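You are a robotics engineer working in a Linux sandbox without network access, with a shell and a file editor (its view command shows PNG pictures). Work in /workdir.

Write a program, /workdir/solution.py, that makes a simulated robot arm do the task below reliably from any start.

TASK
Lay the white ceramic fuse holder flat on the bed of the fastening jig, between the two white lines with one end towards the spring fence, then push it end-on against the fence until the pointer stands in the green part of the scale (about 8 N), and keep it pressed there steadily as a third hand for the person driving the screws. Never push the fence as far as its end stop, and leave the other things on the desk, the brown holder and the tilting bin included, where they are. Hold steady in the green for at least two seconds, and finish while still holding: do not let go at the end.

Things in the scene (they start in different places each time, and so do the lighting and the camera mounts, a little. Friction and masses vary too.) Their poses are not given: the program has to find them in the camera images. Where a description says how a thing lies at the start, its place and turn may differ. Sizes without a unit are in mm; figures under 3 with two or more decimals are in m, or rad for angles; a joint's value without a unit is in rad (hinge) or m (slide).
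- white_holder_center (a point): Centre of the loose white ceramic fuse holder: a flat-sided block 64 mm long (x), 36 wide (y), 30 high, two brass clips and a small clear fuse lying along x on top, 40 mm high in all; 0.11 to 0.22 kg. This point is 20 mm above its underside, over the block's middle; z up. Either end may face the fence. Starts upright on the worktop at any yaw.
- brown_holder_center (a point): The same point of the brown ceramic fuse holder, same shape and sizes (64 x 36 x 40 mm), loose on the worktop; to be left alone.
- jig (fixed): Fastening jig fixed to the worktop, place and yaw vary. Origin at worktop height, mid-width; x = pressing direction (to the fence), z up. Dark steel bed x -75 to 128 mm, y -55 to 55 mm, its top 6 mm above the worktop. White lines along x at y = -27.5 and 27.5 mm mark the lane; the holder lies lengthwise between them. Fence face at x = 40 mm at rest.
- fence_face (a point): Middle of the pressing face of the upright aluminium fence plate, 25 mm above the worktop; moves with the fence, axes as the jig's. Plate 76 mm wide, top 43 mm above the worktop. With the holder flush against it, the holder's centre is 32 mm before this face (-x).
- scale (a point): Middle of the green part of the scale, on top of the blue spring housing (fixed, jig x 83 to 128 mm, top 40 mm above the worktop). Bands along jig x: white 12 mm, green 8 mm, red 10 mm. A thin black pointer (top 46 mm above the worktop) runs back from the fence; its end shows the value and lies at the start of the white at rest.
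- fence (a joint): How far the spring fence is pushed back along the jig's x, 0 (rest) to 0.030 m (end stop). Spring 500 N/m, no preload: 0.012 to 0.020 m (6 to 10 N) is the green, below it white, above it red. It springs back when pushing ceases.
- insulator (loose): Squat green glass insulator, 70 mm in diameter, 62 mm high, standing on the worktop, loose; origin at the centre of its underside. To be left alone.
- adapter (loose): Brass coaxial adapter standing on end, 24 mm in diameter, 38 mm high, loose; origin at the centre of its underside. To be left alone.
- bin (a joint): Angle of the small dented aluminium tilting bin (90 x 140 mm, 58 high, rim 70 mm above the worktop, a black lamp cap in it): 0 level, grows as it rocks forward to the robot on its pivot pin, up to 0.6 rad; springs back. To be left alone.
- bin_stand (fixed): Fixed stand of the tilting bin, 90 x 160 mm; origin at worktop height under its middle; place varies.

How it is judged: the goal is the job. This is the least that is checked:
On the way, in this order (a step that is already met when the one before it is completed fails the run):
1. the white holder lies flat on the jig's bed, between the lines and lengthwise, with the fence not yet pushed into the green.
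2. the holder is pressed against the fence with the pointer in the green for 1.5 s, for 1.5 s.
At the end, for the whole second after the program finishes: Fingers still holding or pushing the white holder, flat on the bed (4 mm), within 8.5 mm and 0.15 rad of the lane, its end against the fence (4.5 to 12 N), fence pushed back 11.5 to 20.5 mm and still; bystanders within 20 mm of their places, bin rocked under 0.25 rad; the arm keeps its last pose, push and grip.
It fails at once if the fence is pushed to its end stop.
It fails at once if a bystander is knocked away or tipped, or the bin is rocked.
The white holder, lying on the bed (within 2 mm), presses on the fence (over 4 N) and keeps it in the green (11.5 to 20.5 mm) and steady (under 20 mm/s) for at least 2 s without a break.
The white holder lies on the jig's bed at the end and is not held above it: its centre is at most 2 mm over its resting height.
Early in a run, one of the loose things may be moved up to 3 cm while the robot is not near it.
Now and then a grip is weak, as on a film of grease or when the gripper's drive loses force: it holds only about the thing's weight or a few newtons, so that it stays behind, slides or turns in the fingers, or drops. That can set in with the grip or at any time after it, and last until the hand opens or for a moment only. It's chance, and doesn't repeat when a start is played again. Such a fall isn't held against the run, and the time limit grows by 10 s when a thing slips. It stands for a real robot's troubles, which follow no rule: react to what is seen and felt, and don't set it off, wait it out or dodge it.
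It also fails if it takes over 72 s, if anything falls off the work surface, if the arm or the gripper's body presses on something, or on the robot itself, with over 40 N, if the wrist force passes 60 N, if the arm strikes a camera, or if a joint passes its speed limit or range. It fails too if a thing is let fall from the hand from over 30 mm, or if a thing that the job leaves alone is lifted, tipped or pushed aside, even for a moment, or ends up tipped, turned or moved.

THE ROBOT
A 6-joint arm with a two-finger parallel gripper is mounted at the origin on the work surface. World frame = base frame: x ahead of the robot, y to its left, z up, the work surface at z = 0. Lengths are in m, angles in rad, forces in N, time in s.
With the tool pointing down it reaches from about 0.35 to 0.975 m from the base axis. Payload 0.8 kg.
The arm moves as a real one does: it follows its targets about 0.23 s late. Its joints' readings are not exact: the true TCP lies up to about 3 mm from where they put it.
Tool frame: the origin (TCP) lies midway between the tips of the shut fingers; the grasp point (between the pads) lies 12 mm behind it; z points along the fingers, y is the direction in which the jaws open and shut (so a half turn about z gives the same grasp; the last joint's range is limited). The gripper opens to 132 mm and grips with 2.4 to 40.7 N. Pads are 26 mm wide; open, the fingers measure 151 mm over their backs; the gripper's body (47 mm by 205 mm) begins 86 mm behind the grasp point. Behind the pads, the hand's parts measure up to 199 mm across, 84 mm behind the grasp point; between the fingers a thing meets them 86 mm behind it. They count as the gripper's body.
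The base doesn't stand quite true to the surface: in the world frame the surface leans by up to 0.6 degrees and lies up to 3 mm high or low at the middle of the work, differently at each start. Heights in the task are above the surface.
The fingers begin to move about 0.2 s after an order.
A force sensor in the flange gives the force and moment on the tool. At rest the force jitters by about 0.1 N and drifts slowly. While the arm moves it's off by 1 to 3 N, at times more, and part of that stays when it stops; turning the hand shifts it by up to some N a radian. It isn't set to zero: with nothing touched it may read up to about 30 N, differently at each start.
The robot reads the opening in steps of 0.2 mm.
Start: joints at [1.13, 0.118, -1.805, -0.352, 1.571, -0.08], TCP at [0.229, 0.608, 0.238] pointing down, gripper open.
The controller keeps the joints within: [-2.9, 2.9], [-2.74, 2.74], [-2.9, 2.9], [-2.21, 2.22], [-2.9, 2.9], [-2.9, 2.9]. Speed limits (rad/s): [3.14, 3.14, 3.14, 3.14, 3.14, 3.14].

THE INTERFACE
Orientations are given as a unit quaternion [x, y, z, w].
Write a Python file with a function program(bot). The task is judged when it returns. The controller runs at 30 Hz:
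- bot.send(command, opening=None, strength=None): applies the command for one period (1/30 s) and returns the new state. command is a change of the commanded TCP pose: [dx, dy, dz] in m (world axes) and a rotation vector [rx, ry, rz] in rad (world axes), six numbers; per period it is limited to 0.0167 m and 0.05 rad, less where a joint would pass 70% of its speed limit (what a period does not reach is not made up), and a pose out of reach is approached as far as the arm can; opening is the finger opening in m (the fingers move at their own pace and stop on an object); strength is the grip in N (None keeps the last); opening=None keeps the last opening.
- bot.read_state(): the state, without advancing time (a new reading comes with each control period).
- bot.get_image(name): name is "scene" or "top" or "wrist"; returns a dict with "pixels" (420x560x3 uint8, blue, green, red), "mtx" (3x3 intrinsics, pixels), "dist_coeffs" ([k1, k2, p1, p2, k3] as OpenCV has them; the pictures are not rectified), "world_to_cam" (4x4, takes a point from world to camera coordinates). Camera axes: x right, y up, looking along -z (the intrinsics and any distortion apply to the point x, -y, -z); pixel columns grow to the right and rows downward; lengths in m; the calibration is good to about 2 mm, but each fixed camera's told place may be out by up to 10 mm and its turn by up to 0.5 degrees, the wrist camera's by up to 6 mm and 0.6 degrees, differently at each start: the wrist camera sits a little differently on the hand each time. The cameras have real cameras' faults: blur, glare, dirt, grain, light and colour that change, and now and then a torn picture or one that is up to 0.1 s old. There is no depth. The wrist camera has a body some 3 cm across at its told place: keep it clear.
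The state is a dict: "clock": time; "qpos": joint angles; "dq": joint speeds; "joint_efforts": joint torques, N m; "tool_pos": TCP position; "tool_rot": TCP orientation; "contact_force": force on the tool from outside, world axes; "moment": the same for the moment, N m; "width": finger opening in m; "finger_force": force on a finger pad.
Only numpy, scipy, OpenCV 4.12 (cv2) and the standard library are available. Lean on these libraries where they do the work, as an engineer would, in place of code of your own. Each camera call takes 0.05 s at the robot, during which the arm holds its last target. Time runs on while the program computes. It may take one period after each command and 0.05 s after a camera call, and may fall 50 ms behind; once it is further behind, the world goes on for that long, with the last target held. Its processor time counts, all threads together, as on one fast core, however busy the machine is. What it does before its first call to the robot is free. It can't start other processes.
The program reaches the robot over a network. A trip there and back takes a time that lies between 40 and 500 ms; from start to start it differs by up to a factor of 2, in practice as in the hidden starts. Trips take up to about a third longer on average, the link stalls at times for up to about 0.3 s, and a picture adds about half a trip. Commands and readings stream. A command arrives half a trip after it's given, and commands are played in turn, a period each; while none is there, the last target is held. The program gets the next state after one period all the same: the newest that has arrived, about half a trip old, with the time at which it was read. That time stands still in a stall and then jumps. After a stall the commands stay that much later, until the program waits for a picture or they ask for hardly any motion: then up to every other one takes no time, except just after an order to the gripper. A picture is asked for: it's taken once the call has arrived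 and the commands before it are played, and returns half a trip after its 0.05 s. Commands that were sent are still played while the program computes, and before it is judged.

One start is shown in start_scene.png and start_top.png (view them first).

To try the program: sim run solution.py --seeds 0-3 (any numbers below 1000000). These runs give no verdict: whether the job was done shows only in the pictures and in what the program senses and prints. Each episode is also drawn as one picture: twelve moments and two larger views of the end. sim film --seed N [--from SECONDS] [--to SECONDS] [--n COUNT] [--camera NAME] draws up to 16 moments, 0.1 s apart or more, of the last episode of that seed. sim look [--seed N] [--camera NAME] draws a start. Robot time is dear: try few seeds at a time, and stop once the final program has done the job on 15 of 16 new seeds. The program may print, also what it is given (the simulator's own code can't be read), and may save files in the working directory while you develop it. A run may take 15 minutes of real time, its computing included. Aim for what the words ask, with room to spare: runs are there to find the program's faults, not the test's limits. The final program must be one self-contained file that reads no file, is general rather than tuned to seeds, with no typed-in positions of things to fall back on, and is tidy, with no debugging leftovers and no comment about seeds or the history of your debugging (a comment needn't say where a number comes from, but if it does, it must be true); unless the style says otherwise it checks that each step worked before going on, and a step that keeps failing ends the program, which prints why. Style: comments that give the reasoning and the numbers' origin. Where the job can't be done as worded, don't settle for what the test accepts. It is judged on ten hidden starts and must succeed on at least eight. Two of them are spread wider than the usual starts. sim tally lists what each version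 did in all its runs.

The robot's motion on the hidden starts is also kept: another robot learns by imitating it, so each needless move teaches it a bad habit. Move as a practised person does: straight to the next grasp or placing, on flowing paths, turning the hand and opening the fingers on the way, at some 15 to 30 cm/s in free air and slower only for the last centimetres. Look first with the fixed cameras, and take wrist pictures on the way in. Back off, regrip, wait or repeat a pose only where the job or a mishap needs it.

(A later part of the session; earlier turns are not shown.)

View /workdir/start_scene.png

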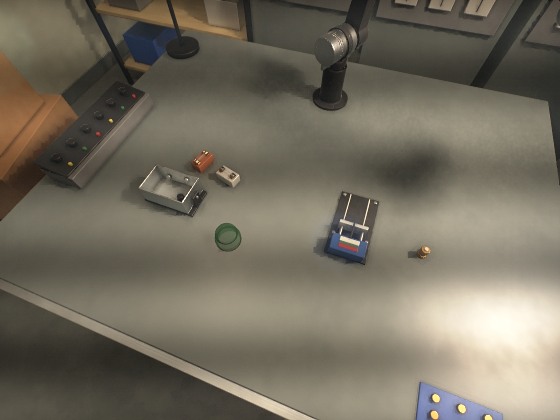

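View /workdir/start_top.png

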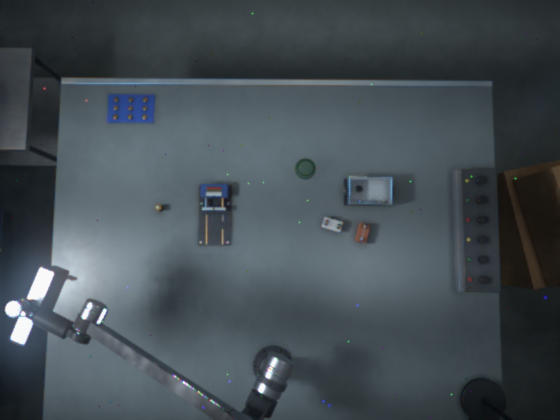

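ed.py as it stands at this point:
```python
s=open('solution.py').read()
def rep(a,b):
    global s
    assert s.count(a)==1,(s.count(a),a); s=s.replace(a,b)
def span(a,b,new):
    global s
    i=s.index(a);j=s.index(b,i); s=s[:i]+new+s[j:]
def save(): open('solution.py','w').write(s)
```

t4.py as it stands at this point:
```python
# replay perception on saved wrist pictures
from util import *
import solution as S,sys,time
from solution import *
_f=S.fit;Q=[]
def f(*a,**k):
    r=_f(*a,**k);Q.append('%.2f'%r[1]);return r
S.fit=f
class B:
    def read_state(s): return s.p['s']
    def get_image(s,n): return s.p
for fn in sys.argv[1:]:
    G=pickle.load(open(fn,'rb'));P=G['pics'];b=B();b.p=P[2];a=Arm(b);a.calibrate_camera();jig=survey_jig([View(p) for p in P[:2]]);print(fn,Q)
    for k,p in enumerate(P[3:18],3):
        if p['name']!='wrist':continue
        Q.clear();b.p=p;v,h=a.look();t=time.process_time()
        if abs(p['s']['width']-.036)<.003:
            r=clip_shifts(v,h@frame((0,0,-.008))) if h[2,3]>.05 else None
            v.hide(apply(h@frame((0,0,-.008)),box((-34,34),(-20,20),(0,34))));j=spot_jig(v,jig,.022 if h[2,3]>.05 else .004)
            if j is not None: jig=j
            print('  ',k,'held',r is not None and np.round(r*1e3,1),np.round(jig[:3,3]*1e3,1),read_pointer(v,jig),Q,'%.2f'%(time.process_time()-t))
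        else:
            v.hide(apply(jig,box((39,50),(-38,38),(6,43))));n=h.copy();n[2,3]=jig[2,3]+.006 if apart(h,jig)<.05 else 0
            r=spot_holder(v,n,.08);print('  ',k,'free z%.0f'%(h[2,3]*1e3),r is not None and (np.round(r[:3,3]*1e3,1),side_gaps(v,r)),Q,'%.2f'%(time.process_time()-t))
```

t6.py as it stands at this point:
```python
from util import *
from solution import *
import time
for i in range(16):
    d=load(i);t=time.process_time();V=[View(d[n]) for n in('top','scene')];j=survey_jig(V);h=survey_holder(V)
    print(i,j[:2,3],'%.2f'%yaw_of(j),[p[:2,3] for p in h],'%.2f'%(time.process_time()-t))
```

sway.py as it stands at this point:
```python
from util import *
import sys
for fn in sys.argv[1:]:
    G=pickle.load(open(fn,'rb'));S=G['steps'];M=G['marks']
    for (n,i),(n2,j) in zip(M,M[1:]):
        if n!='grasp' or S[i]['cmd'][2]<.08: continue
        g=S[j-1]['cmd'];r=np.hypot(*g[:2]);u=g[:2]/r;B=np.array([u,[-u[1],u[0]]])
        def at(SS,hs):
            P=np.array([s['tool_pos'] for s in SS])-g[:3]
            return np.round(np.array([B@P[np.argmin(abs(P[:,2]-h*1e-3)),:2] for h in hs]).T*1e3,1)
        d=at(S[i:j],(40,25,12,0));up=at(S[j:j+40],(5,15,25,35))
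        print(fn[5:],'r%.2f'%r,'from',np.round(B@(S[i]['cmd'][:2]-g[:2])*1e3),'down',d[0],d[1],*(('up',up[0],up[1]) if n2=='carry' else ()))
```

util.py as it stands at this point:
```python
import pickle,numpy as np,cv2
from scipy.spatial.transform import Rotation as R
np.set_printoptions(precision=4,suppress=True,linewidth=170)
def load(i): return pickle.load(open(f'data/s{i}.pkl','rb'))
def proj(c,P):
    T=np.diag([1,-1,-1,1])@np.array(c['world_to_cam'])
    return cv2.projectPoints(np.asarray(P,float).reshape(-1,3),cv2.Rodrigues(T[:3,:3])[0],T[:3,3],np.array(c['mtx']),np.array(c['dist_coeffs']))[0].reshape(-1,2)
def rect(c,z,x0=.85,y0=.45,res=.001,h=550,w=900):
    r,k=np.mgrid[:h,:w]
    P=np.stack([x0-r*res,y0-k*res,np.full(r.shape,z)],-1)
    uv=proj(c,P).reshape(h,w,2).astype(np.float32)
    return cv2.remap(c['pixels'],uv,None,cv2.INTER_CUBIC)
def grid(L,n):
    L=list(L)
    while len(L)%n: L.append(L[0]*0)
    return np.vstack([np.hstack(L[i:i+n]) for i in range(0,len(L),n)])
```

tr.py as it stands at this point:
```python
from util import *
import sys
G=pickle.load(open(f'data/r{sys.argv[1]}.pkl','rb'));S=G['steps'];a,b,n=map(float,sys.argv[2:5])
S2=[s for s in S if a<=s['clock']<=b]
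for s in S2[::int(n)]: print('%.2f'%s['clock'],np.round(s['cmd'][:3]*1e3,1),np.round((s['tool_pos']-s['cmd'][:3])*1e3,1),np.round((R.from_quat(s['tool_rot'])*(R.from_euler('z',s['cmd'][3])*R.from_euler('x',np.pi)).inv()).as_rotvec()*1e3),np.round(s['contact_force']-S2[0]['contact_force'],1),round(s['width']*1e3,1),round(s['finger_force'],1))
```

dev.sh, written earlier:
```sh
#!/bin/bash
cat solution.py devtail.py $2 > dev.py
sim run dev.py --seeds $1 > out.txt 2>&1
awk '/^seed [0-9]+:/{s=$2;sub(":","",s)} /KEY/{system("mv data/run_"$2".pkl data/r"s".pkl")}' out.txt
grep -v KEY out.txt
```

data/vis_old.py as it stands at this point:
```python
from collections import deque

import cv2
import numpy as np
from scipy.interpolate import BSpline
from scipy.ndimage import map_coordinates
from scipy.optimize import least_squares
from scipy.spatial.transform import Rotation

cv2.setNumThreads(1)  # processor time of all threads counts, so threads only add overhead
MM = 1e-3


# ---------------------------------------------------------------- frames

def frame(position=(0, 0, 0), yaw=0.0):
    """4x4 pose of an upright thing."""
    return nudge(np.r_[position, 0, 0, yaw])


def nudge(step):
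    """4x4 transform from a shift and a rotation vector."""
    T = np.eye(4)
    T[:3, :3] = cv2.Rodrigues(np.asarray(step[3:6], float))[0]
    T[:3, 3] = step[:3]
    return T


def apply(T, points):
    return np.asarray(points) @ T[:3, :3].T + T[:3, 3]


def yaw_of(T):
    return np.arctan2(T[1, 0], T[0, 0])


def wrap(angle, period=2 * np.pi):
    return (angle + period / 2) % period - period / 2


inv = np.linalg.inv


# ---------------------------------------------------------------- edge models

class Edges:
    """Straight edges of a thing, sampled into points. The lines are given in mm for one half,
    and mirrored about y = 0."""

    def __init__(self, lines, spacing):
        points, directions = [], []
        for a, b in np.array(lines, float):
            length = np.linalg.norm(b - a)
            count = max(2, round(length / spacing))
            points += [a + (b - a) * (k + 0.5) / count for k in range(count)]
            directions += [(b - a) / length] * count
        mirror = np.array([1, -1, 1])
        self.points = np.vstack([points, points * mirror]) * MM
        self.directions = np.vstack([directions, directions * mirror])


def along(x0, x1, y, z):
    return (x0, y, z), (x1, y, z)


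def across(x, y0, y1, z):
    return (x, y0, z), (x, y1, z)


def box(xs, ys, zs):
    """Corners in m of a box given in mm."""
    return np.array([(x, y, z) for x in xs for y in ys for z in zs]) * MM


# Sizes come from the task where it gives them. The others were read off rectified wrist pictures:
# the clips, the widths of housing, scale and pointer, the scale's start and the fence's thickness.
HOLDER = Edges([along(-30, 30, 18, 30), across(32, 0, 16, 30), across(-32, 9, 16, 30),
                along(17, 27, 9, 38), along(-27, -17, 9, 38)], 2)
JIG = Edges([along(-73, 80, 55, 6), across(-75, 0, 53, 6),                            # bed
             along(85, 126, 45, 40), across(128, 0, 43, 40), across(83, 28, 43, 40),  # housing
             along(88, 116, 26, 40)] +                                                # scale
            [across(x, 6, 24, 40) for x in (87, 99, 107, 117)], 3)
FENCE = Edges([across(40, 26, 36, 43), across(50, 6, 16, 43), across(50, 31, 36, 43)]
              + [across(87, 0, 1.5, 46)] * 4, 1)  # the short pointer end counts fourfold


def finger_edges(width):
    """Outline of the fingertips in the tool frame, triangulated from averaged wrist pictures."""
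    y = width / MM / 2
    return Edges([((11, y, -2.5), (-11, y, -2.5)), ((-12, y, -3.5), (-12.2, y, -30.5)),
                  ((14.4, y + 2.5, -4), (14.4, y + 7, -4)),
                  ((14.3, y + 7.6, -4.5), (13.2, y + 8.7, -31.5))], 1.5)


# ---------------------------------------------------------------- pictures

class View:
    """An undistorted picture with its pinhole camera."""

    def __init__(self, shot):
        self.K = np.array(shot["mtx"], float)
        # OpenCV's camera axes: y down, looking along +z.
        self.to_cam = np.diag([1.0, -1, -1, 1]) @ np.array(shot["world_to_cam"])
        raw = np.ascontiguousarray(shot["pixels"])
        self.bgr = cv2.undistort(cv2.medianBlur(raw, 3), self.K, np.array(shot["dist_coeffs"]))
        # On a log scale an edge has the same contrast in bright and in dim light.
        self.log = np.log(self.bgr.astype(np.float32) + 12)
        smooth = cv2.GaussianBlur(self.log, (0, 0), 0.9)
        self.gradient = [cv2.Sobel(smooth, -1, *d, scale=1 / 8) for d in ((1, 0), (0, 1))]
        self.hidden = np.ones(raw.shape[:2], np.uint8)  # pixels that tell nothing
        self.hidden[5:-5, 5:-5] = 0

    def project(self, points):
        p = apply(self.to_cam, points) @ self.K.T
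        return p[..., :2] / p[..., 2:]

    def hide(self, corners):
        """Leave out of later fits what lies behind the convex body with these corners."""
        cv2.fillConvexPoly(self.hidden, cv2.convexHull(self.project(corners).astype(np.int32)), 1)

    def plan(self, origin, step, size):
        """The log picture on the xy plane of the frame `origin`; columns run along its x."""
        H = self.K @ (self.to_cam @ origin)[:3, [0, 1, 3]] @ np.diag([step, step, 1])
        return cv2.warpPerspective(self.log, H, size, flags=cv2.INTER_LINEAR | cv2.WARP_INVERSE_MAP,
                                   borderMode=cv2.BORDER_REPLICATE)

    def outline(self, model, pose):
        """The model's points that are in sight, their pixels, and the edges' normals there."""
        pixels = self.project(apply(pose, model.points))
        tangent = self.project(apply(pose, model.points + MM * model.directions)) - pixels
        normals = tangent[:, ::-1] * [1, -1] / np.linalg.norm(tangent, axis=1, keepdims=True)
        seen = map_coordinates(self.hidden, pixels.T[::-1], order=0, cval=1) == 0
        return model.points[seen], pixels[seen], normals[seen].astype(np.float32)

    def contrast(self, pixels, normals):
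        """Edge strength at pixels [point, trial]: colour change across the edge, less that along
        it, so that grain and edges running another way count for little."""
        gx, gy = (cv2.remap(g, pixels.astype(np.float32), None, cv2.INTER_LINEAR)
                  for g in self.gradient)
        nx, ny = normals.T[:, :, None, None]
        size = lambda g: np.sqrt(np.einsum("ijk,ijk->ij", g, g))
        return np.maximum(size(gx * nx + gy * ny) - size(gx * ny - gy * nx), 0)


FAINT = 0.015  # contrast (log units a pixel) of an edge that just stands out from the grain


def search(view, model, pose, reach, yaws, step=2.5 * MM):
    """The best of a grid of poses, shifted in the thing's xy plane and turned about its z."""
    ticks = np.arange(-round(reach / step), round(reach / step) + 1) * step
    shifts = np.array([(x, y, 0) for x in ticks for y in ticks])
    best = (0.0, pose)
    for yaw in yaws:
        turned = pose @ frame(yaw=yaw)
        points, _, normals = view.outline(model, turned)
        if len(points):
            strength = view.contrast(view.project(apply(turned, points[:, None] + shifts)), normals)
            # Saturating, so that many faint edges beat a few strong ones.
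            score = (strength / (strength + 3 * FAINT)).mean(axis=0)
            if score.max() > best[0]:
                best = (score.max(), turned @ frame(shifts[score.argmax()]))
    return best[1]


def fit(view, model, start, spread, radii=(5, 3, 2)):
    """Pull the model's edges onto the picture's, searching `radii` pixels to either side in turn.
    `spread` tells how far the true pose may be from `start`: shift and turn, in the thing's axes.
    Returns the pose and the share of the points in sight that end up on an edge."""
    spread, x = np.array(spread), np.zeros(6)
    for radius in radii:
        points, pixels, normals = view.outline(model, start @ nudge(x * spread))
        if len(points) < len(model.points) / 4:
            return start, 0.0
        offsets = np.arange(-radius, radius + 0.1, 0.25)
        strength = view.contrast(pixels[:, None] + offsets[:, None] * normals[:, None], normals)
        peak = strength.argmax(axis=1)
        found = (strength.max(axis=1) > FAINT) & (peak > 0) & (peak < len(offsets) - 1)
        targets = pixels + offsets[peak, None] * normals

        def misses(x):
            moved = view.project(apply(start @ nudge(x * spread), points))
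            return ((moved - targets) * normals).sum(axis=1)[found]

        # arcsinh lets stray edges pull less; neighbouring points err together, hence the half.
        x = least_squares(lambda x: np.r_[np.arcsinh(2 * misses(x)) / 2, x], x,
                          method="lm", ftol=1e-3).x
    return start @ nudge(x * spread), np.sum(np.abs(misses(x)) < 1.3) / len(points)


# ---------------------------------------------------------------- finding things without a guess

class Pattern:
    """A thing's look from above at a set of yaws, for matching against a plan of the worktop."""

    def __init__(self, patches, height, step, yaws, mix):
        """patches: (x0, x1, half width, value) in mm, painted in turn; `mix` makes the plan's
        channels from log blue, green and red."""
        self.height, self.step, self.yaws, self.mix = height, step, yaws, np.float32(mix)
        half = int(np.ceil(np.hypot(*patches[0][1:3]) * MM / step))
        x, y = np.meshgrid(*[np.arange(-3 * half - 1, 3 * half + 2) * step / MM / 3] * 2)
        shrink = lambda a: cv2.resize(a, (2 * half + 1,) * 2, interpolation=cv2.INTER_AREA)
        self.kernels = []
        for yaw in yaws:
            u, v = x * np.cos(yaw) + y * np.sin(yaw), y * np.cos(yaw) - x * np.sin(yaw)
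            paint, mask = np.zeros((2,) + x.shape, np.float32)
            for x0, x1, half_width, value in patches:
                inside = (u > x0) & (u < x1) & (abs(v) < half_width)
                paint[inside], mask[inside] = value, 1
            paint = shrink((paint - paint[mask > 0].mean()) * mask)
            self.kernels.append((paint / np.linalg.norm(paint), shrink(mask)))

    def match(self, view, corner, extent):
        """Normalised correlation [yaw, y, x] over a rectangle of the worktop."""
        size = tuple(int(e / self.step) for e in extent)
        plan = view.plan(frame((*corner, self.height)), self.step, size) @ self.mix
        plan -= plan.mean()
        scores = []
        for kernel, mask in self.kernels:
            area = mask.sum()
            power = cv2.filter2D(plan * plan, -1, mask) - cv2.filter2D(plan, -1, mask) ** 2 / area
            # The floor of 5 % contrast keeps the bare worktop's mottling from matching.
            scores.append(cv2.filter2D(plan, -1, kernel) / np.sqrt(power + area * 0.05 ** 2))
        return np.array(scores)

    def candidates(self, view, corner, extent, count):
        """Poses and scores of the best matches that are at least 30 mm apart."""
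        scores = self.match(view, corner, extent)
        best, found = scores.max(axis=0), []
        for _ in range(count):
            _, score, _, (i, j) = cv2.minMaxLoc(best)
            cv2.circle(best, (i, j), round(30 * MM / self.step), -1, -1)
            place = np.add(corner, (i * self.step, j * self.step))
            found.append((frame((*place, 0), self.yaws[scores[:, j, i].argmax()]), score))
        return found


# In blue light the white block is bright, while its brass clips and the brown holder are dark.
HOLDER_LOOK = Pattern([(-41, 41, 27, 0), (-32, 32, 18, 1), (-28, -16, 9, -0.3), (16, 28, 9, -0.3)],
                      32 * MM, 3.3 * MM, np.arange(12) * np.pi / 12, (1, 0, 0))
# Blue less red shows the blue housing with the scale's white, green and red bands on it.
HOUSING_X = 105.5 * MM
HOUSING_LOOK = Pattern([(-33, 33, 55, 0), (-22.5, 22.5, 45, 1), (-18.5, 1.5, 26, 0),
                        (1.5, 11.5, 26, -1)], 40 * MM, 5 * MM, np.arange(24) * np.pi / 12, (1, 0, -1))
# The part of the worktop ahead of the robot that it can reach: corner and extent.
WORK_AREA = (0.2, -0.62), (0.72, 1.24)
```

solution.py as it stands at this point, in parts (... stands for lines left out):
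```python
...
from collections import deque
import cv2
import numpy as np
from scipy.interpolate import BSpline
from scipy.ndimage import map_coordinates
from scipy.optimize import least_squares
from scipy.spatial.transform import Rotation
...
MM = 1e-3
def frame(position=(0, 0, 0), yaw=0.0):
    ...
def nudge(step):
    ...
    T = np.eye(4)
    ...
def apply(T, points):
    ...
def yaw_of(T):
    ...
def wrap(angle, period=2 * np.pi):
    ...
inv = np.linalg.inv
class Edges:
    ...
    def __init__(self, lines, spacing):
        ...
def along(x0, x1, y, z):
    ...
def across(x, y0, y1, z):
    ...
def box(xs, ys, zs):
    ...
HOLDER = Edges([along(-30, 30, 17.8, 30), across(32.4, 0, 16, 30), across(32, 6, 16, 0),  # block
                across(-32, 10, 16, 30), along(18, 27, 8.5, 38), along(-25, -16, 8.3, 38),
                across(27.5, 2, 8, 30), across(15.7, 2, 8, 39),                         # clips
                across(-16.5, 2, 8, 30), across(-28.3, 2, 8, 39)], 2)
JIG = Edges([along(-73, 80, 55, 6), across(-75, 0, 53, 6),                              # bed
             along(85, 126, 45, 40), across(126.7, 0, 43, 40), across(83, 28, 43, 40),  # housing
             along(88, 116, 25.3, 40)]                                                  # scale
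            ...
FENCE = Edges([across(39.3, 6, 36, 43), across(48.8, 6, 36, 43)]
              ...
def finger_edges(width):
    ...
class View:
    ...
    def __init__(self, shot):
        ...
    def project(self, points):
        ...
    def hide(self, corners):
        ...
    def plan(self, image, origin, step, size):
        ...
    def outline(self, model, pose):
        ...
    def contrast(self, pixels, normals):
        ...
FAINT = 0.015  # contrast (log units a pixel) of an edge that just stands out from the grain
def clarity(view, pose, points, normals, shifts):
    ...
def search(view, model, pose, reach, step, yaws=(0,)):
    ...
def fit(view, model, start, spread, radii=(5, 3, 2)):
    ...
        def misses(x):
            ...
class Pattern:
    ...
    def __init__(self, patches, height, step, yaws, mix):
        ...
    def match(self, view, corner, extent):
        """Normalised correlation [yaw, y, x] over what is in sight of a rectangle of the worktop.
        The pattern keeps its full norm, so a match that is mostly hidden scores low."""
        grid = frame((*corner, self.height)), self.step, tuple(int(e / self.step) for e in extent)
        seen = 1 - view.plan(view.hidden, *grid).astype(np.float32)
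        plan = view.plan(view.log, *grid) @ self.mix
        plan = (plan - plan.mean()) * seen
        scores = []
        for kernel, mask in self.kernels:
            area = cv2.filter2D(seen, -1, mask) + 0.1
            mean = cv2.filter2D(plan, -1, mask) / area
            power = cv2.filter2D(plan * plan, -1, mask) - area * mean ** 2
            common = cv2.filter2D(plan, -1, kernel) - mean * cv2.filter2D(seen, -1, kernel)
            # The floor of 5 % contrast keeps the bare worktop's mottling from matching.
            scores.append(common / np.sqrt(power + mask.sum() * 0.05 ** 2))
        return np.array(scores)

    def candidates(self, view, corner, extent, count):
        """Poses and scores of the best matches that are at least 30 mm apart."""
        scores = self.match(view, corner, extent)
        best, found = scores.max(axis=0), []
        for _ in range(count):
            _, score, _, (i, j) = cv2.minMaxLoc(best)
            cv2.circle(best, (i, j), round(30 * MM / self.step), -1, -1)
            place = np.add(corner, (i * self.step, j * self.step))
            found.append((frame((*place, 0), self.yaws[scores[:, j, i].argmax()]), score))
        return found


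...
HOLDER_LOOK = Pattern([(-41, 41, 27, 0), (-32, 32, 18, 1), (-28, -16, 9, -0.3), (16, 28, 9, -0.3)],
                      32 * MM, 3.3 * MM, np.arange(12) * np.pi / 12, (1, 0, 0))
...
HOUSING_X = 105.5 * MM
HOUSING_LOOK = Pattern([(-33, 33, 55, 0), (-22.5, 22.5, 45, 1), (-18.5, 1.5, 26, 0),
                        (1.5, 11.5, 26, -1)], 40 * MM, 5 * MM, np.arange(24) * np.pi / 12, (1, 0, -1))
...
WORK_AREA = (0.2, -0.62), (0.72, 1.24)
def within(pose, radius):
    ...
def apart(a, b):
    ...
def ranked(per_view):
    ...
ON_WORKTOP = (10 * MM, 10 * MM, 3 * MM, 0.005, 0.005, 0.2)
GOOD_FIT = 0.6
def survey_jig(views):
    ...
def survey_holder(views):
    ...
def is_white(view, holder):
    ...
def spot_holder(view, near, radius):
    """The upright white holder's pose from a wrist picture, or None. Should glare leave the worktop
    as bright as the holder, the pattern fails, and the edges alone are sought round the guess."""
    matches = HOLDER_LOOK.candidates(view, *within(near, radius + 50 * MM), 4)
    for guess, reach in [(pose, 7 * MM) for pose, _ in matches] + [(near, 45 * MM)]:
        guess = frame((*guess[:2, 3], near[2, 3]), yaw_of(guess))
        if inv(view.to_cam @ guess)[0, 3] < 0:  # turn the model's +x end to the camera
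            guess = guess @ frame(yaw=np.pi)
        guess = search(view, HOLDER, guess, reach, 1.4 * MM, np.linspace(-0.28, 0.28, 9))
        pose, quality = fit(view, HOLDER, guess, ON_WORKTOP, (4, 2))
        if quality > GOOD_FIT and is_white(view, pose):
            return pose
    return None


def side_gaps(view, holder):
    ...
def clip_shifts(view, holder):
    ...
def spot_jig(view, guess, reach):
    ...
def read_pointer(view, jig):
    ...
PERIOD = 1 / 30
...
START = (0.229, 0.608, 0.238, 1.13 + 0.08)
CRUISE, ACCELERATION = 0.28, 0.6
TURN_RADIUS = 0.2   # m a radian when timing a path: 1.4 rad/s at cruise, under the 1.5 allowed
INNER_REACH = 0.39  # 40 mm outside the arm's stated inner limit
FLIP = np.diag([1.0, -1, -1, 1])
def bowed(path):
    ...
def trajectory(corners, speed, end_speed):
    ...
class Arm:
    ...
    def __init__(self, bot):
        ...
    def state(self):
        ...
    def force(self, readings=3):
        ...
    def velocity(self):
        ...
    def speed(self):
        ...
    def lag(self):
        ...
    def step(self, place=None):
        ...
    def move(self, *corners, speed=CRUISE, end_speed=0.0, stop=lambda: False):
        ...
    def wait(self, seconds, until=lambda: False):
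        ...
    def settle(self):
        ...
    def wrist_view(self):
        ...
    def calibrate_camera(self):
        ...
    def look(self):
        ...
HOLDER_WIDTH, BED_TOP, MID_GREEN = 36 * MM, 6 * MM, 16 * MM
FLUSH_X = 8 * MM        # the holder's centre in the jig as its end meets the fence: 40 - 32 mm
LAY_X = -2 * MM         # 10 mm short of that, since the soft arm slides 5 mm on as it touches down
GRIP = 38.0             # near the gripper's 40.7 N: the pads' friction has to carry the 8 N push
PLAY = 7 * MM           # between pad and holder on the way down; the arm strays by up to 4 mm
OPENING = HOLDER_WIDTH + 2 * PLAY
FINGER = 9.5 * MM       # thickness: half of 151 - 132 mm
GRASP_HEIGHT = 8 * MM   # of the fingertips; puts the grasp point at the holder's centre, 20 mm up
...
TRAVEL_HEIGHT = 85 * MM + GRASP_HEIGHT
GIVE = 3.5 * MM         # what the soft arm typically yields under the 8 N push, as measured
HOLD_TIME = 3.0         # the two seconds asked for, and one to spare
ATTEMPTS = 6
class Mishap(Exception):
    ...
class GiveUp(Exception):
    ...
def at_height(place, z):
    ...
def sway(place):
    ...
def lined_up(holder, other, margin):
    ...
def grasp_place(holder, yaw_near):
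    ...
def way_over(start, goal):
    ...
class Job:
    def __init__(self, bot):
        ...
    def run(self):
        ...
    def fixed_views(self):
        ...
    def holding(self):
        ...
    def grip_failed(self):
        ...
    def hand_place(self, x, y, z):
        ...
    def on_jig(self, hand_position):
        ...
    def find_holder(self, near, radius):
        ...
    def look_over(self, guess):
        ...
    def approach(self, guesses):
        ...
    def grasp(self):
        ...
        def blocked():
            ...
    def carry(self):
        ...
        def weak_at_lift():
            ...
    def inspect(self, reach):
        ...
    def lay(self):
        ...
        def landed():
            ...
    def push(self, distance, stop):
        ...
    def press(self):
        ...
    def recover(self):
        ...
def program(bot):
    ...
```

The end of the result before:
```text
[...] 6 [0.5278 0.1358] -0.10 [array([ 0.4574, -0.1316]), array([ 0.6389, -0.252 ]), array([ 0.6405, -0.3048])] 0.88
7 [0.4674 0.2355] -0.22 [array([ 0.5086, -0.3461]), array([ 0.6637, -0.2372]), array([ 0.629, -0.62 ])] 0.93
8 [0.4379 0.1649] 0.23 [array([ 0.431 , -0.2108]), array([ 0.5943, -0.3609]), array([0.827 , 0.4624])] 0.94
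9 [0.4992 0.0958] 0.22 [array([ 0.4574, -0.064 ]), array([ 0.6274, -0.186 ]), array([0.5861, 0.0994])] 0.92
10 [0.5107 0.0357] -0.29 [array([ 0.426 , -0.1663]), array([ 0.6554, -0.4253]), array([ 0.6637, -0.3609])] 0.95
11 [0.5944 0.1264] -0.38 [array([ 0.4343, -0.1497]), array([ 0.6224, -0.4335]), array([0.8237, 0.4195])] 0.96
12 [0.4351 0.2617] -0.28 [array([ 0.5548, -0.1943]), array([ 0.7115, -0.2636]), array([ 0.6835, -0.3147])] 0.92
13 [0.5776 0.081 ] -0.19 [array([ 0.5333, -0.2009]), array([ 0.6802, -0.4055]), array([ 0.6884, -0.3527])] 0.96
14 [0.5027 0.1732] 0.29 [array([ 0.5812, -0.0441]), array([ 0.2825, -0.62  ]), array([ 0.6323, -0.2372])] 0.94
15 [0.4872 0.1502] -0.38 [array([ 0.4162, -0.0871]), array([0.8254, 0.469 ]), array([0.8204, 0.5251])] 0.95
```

```bash
cd /workdir; python3 - <<'E'
from ed import *
span('''        """Normalised correlation''',"    def candidates",'''        """Normalised correlation [yaw, y, x] over a rectangle of the worktop."""
        grid = frame((*corner, self.height)), self.step, tuple(int(e / self.step) for e in extent)
        seen = 1 - view.plan(view.hidden, *grid).astype(np.float32)
        plan = view.plan(view.log, *grid) @ self.mix
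        plan -= plan.mean()
        # What the hand hides is painted over with its surroundings' shade, so that it has no say.
        around = cv2.blur(plan * seen, (15, 15)) / (cv2.blur(seen, (15, 15)) + 0.01)
        plan = np.where(seen > 0, plan, around)
        scores = []
        for kernel, mask in self.kernels:
            area = mask.sum()
            power = cv2.filter2D(plan * plan, -1, mask) - cv2.filter2D(plan, -1, mask) ** 2 / area
            # The floor of 5 % contrast keeps the bare worktop's mottling from matching.
            scores.append(cv2.filter2D(plan, -1, kernel) / np.sqrt(power + area * 0.05 ** 2))
        return np.array(scores)

''')
rep('''        if quality > GOOD_FIT and is_white''','''        # In trials the holder scored over 0.7 from above, and corners of the bin up to 0.56.
        if quality > 0.65 and is_white''')
save()
E
python3 t4.py data/v1/r?.pkl data/v2/*.pkl | grep -E "free" | cut -c1-12,60- | grep -E "False|', '"; python3 t6.py | cut -c1-60,105-
cat > inj.py <<'E'
# fault injection, chosen by FAULT
_T={'n':0}
def _tamper(s,o,g):
    m=_LOG['marks'];n,i=m[-1];k=len(_LOG['steps'])-i
    first=[x[0] for x in m].count(n)==1
    if FAULT=='drop' and n=='carry' and first and k>38: return .05,g
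    if FAULT=='lift' and n=='carry' and first: return o,2.4
    if FAULT=='carry' and first and (n=='carry' and k>30 or n=='lay'): return o,2.4
    if FAULT=='hold' and n=='press' and first and k>85: return o,2.4
    return o,g
E
i=11; for f in drop lift carry hold; do (echo "FAULT='$f'"; cat inj.py) > inj_$f.py; echo == $f; ./dev.sh $i inj_$f.py; i=$((i+1)); done; ./dev.sh 5; python3 sway.py data/r5.pkl
```

```text
   6 free z10.043])) ['0.57', '0.10', '0.09', '0.12', '0.67'] 0.27
0 [0.5503 0.0753] -0.40 [array([ 0.464, -0.351]), array([ 0.0.59
1 [0.5245 0.0975] 0.37 [array([ 0.6043, -0.2916]), array([ 0.58
2 [0.5089 0.2215] -0.33 [array([ 0.4112, -0.1762]), array([ ] 0.58
3 [0.4128 0.1947] 0.07 [array([ 0.5564, -0.3346]), array([ 0.59
4 [0.5524 0.0778] -0.34 [array([ 0.436 , -0.2768]), array([ 0.60
5 [0.5581 0.1782] -0.17 [array([ 0.4953, -0.2389]), array([ ] 0.60
6 [0.5278 0.1358] -0.10 [array([ 0.4574, -0.1316]), array([ ] 0.55
7 [0.4674 0.2355] -0.22 [array([ 0.5086, -0.3461]), array([ 0.58
8 [0.4379 0.1649] 0.23 [array([ 0.431 , -0.2108]), array([ 0.57
9 [0.4992 0.0958] 0.22 [array([ 0.4574, -0.064 ]), array([ 0.57
10 [0.5107 0.0357] -0.29 [array([ 0.426 , -0.1663]), array([)] 0.60
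11 [0.5944 0.1264] -0.38 [array([ 0.4343, -0.1497]), array([ 0.60
12 [0.4351 0.2617] -0.28 [array([ 0.5548, -0.1943]), array([)] 0.60
13 [0.5776 0.081 ] -0.19 [array([ 0.5333, -0.2009]), array([)] 0.60
14 [0.5027 0.1732] 0.29 [array([ 0.5812, -0.0441]), array([ ] 0.59
15 [0.4872 0.1502] -0.38 [array([ 0.4162, -0.0871]), array([.61
== drop
seed 11: ran (24.31 s, 0.59 s of it while the program computed)
  peaks (forces smoothed over 0.04 s; joint_speed as a share of its limit): {'wrist_N': 16.83, 'joint_speed': 0.26}
  printed:
    1.1 approach 
    5.4 grasp [43. 43.]
    7.1 carry 
    The holder slipped out of the fingers; taking hold again.
    8.7 recover 
    10.5 grasp [43. 43.]
    12.2 carry 
    14.2 lay 
      inhand [4.2 4. ]
    The holder may have shifted in the fingers; taking hold again.
    16.2 recover 
    17.1 grasp [43. 43.]
    17.7 press [1.  2.  5.7]
    19.6 pointer 16.5 onjig [21.9  4.6  7.1] ff 38
    Holding in the green, the fence pushed back 16.2 mm.
    J0.84 J0.80 F0.86 F0.84 H0.75 H0.70 J0.90 H0.75 J0.79 J0.81 J0.78 J0.80
seed 11 drawn, picture: /workdir/pics/film_35_11.png
1 run
== lift
seed 12: ran (23.27 s, 0.64 s of it while the program computed)
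  peaks (forces smoothed over 0.04 s; joint_speed as a share of its limit): {'wrist_N': 20.2, 'joint_speed': 0.34}
  printed:
      fit F [-2.   0.5  3. ] yaw -0.004 q 0.68
    1.2 approach 
    5.8 grasp [43. 43.]
    7.4 carry 
    The grip went weak on lifting; taking hold again.
    8.8 recover 
    9.5 grasp [43. 43.]
    10.1 carry 
    13.5 lay 
      inhand [1.4 0.4]
    15.6 press [-2.  -0.   4.8]
    17.8 pointer 11.2 onjig [18.8  1.8  5.3] ff 38
    18.9 pointer 15.8 onjig [23.3  3.5  5.3] ff 38
    Holding in the green, the fence pushed back 16.0 mm.
    J0.87 J0.85 F1.00 F0.68 H0.83 H0.14 H0.83 J0.87 J0.85 J0.84 J0.84 J0.85
seed 12 drawn, picture: /workdir/pics/film_36_12.png
1 run
== carry
seed 13: ran (21.33 s, 0.57 s of it while the program computed)
  peaks (forces smoothed over 0.04 s; joint_speed as a share of its limit): {'wrist_N': 16.59, 'joint_speed': 0.2}
  printed:
    1.3 approach 
    6.0 grasp [43. 43.]
    7.8 carry 
    10.4 lay 
      inhand [1.1 0.2]
    The holder may have shifted in the fingers; taking hold again.
    12.5 recover 
    13.4 grasp [43. 43.]
    14.2 press [-5.4 -0.4  6.4]
    16.8 pointer 17.0 onjig [26.4  1.2  8.4] ff 38
    Holding in the green, the fence pushed back 17.0 mm.
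    J0.83 J0.92 F1.00 F1.00 H0.74 J0.94 H0.14 H0.84 J0.90 J0.90 J0.89 J0.89
seed 13 drawn, picture: /workdir/pics/film_37_13.png
1 run
== hold
seed 14: ran (26.23 s, 0.76 s of it while the program computed)
  peaks (forces smoothed over 0.04 s; joint_speed as a share of its limit): {'wrist_N': 18.01, 'joint_speed': 0.37}
  printed:
    1.1 approach 
    4.9 grasp [43. 43.]
    6.6 carry 
    9.2 lay 
      inhand [1.2 0. ]
    11.1 press [-2.   0.   6.4]
    13.1 pointer 15.5 onjig [24.3 -3.1  6. ] ff 38
    14.5 pointer 13.0 onjig [23.1 -3.2  4.7] ff 2
    14.7 pointer 6.0 onjig [21.2 -3.2  1.6] ff 2
    The grip gave way; taking hold again.
    16.3 recover 
    17.3 grasp [43. 43.]
    18.0 press [ 7.7 -2.1  7. ]
    18.5 pointer 0.0 onjig [ 8.4 -1.6  6.9] ff 18
    The grip gave way; taking hold again.
    18.5 recover 
    19.0 grasp [43. 43.]
    19.7 press [ 8.  -3.1  6.3]
    21.4 pointer 15.8 onjig [25.3  0.6  5.7] ff 38
    Holding in the green, the fence pushed back 15.8 mm.
    J0.87 J0.86 F1.00 F1.00 H0.80 J0.90 J0.83 J0.88 J0.84 J0.82 H0.85 J0.82
seed 14 drawn, picture: /workdir/pics/film_38_14.png
1 run
seed 5: ran (20.87 s, 0.57 s of it while the program computed)
  peaks (forces smoothed over 0.04 s; joint_speed as a share of its limit): {'wrist_N': 16.97, 'joint_speed': 0.19}
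  printed:
    1.3 approach 
    6.1 grasp [43. 22.]
    8.5 carry 
    11.5 lay 
      inhand [2.1 2.5]
    13.7 press [-2.  -0.   3.6]
    15.8 pointer 16.2 onjig [23.1  2.7  4.5] ff 38
      fit J [559.1 179.1   2.1] yaw -0.181 q 0.69
      fit J [558.5 178.    4.9] yaw -0.180 q 0.65
      fit J [559.2 179.1   2.1] yaw -0.180 q 0.68
    Holding in the green, the fence pushed back 16.2 mm.
    J0.81 J0.93 F0.89 F0.89 H0.76 J0.87 J0.76 J0.69 J0.65 J0.68 J0.71 J0.71
seed 5 drawn, picture: /workdir/pics/film_39_5.png
1 run
r5.pkl r0.52 from [16. 11.] down [-3.8 -3.8 -2.7 -2.4] [0.1 0.2 0.1 0.1] up [-1.5  1.3  2.5  3.4] [0.4 0.5 0.6 0.7]
```

```bash
cd /workdir; python3 t4.py data/v2/r5.pkl data/r11.pkl data/r5.pkl; python3 - <<'E'
from util import *
L=[]
for s,ks in((11,(1,2,3)),(5,(0,3,))):
    F=pickle.load(open(f'data/r{s}.pkl','rb'))['fits'][4:]
    for k in ks:
        n,im,px,T,q,_,_=F[k];a=cv2.resize(im,None,fx=2,fy=2,interpolation=2)
        for u in px: cv2.circle(a,tuple((u*2+1).astype(int)),1,(0,0,255))
        L.append(cv2.getRectSubPix(a,(560,520),tuple(px.mean(0)*2)))
f=cv2.imread('pics/film_39_5.png');L.append(cv2.resize(f[780:1040,850:1130],None,fx=2,fy=2))
cv2.imwrite('pics/a.png',grid(L,3))
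E
python3 tr.py 11 15.3 16.3 3
```

View /workdir/pics/a.png

```text
data/v2/r5.pkl ['0.89', '0.89', '0.81', '0.93']
   3 free z93 (array([ 466.5, -228.3,   -3.4]), array([0.043, 0.022])) ['0.76'] 0.04
   4 free z93 (array([ 465.9, -228.8,   -3.7]), array([0.043, 0.023])) ['0.75'] 0.04
   5 free z93 False ['0.18', '0.42', '0.10', '0.44', '0.56'] 0.34
   6 free z93 False ['0.20', '0.51', '0.04', '0.39', '0.47'] 0.27
   7 free z93 False ['0.37', '0.43', '0.39', '0.17', '0.40'] 0.32
   8 free z93 False ['0.40', '0.39', '0.42', '0.19', '0.42'] 0.29
data/r11.pkl ['0.40', '0.39', '0.42', '0.19', '0.42', '0.86', '0.84', '0.84', '0.80']
   3 free z93 (array([ 431.7, -122.4,   -2.5]), array([0.043, 0.043])) ['0.75'] 0.04
   4 free z94 (array([513.8,  58.9,  -2.7]), array([0.043, 0.043])) ['0.70'] 0.04
   5 held [4.2 4. ] [605.2 125.6  -0.5] -0.00025 ['0.90'] 0.02
   6 free z16 (array([607.1, 127. ,   5.3]), array([0.043, 0.043])) ['0.77'] 0.04
   7 held False [604.7 126.8  -0. ] 0.0165 ['0.79'] 0.01
   8 held False [604.7 126.7   0. ] 0.01625 ['0.81'] 0.01
   9 held False [604.7 126.7  -0. ] 0.01625 ['0.78'] 0.01
   10 held False [604.7 126.7  -0.1] 0.01625 ['0.80'] 0.01
   11 held False [604.7 126.7  -0.1] 0.01625 ['0.81'] 0.01
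   12 held False [604.7 126.8  -0. ] 0.01625 ['0.83'] 0.01
data/r5.pkl ['0.83', '0.89', '0.89', '0.81', '0.93']
   3 free z93 (array([ 467. , -229. ,   -2.1]), array([0.043, 0.022])) ['0.74'] 0.04
   4 held [2.1 2.5] [559.8 179.2   3.1] -0.00025 ['0.87'] 0.02
   5 held False [559.1 179.3   2.2] 0.01625 ['0.76'] 0.01
   6 held False [559.1 179.1   2.1] 0.01625 ['0.69', '0.65', '0.68'] 0.04
   7 held False [559.2 179.1   2. ] 0.01625 ['0.71'] 0.01
   8 held False [559.2 179.1   2. ] 0.01625 ['0.71'] 0.01
   9 held False [559.2 179.    2. ] 0.01625 ['0.70'] 0.01
   10 held False [559.2 179.    1.9] 0.01625 ['0.70'] 0.01
15.34 [599.6 127.9  12.5] [ 1.1 -2.4  6.6] [ 1. -0. -5.] [0. 0. 0.] 35.8 38.0
15.43 [599.6 127.9  11.3] [ 1.5 -3.6  6.2] [ 0. -0. -7.] [-0.6 -1.   0. ] 35.8 38.0
15.53 [599.6 127.9  10.1] [ 2.2 -5.2  6.6] [-8. -3. -6.] [-0.4 -0.4  0.3] 35.8 38.0
15.64 [599.6 127.9   8.9] [ 2.  -4.5  6.4] [-7. -2. -5.] [ 0.9 -0.8  0.6] 35.8 38.0
15.74 [599.6 127.9   7.7] [ 2.7 -2.5  7.3] [-3. -5. -5.] [-0.5 -1.3  2. ] 35.8 38.0
15.84 [599.6 127.9   6.5] [ 3.6 -1.7  8.4] [-4. -8. -9.] [-1.1 -1.2  3.8] 35.8 38.0
15.94 [599.6 127.9   5.3] [ 4.4 -1.1  9.5] [ -4. -11.  -6.] [-1.1 -1.2  5.2] 35.8 38.0
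16.03 [599.6 127.9   7.9] [ 5.3 -0.6  6.7] [ -4. -13.  -4.] [-1.6 -0.8  7.4] 35.8 38.0
16.13 [599.6 127.9  13.5] [ 6.3 -0.3  1.1] [ -4. -16.  -3.] [-2.3 -1.4 10. ] 35.8 38.0
16.23 [599.6 127.9  14.7] [ 7.2 -0.1 -0.1] [ -3. -19.  -3.] [-2.6 -1.6 12. ] 35.8 38.0
```

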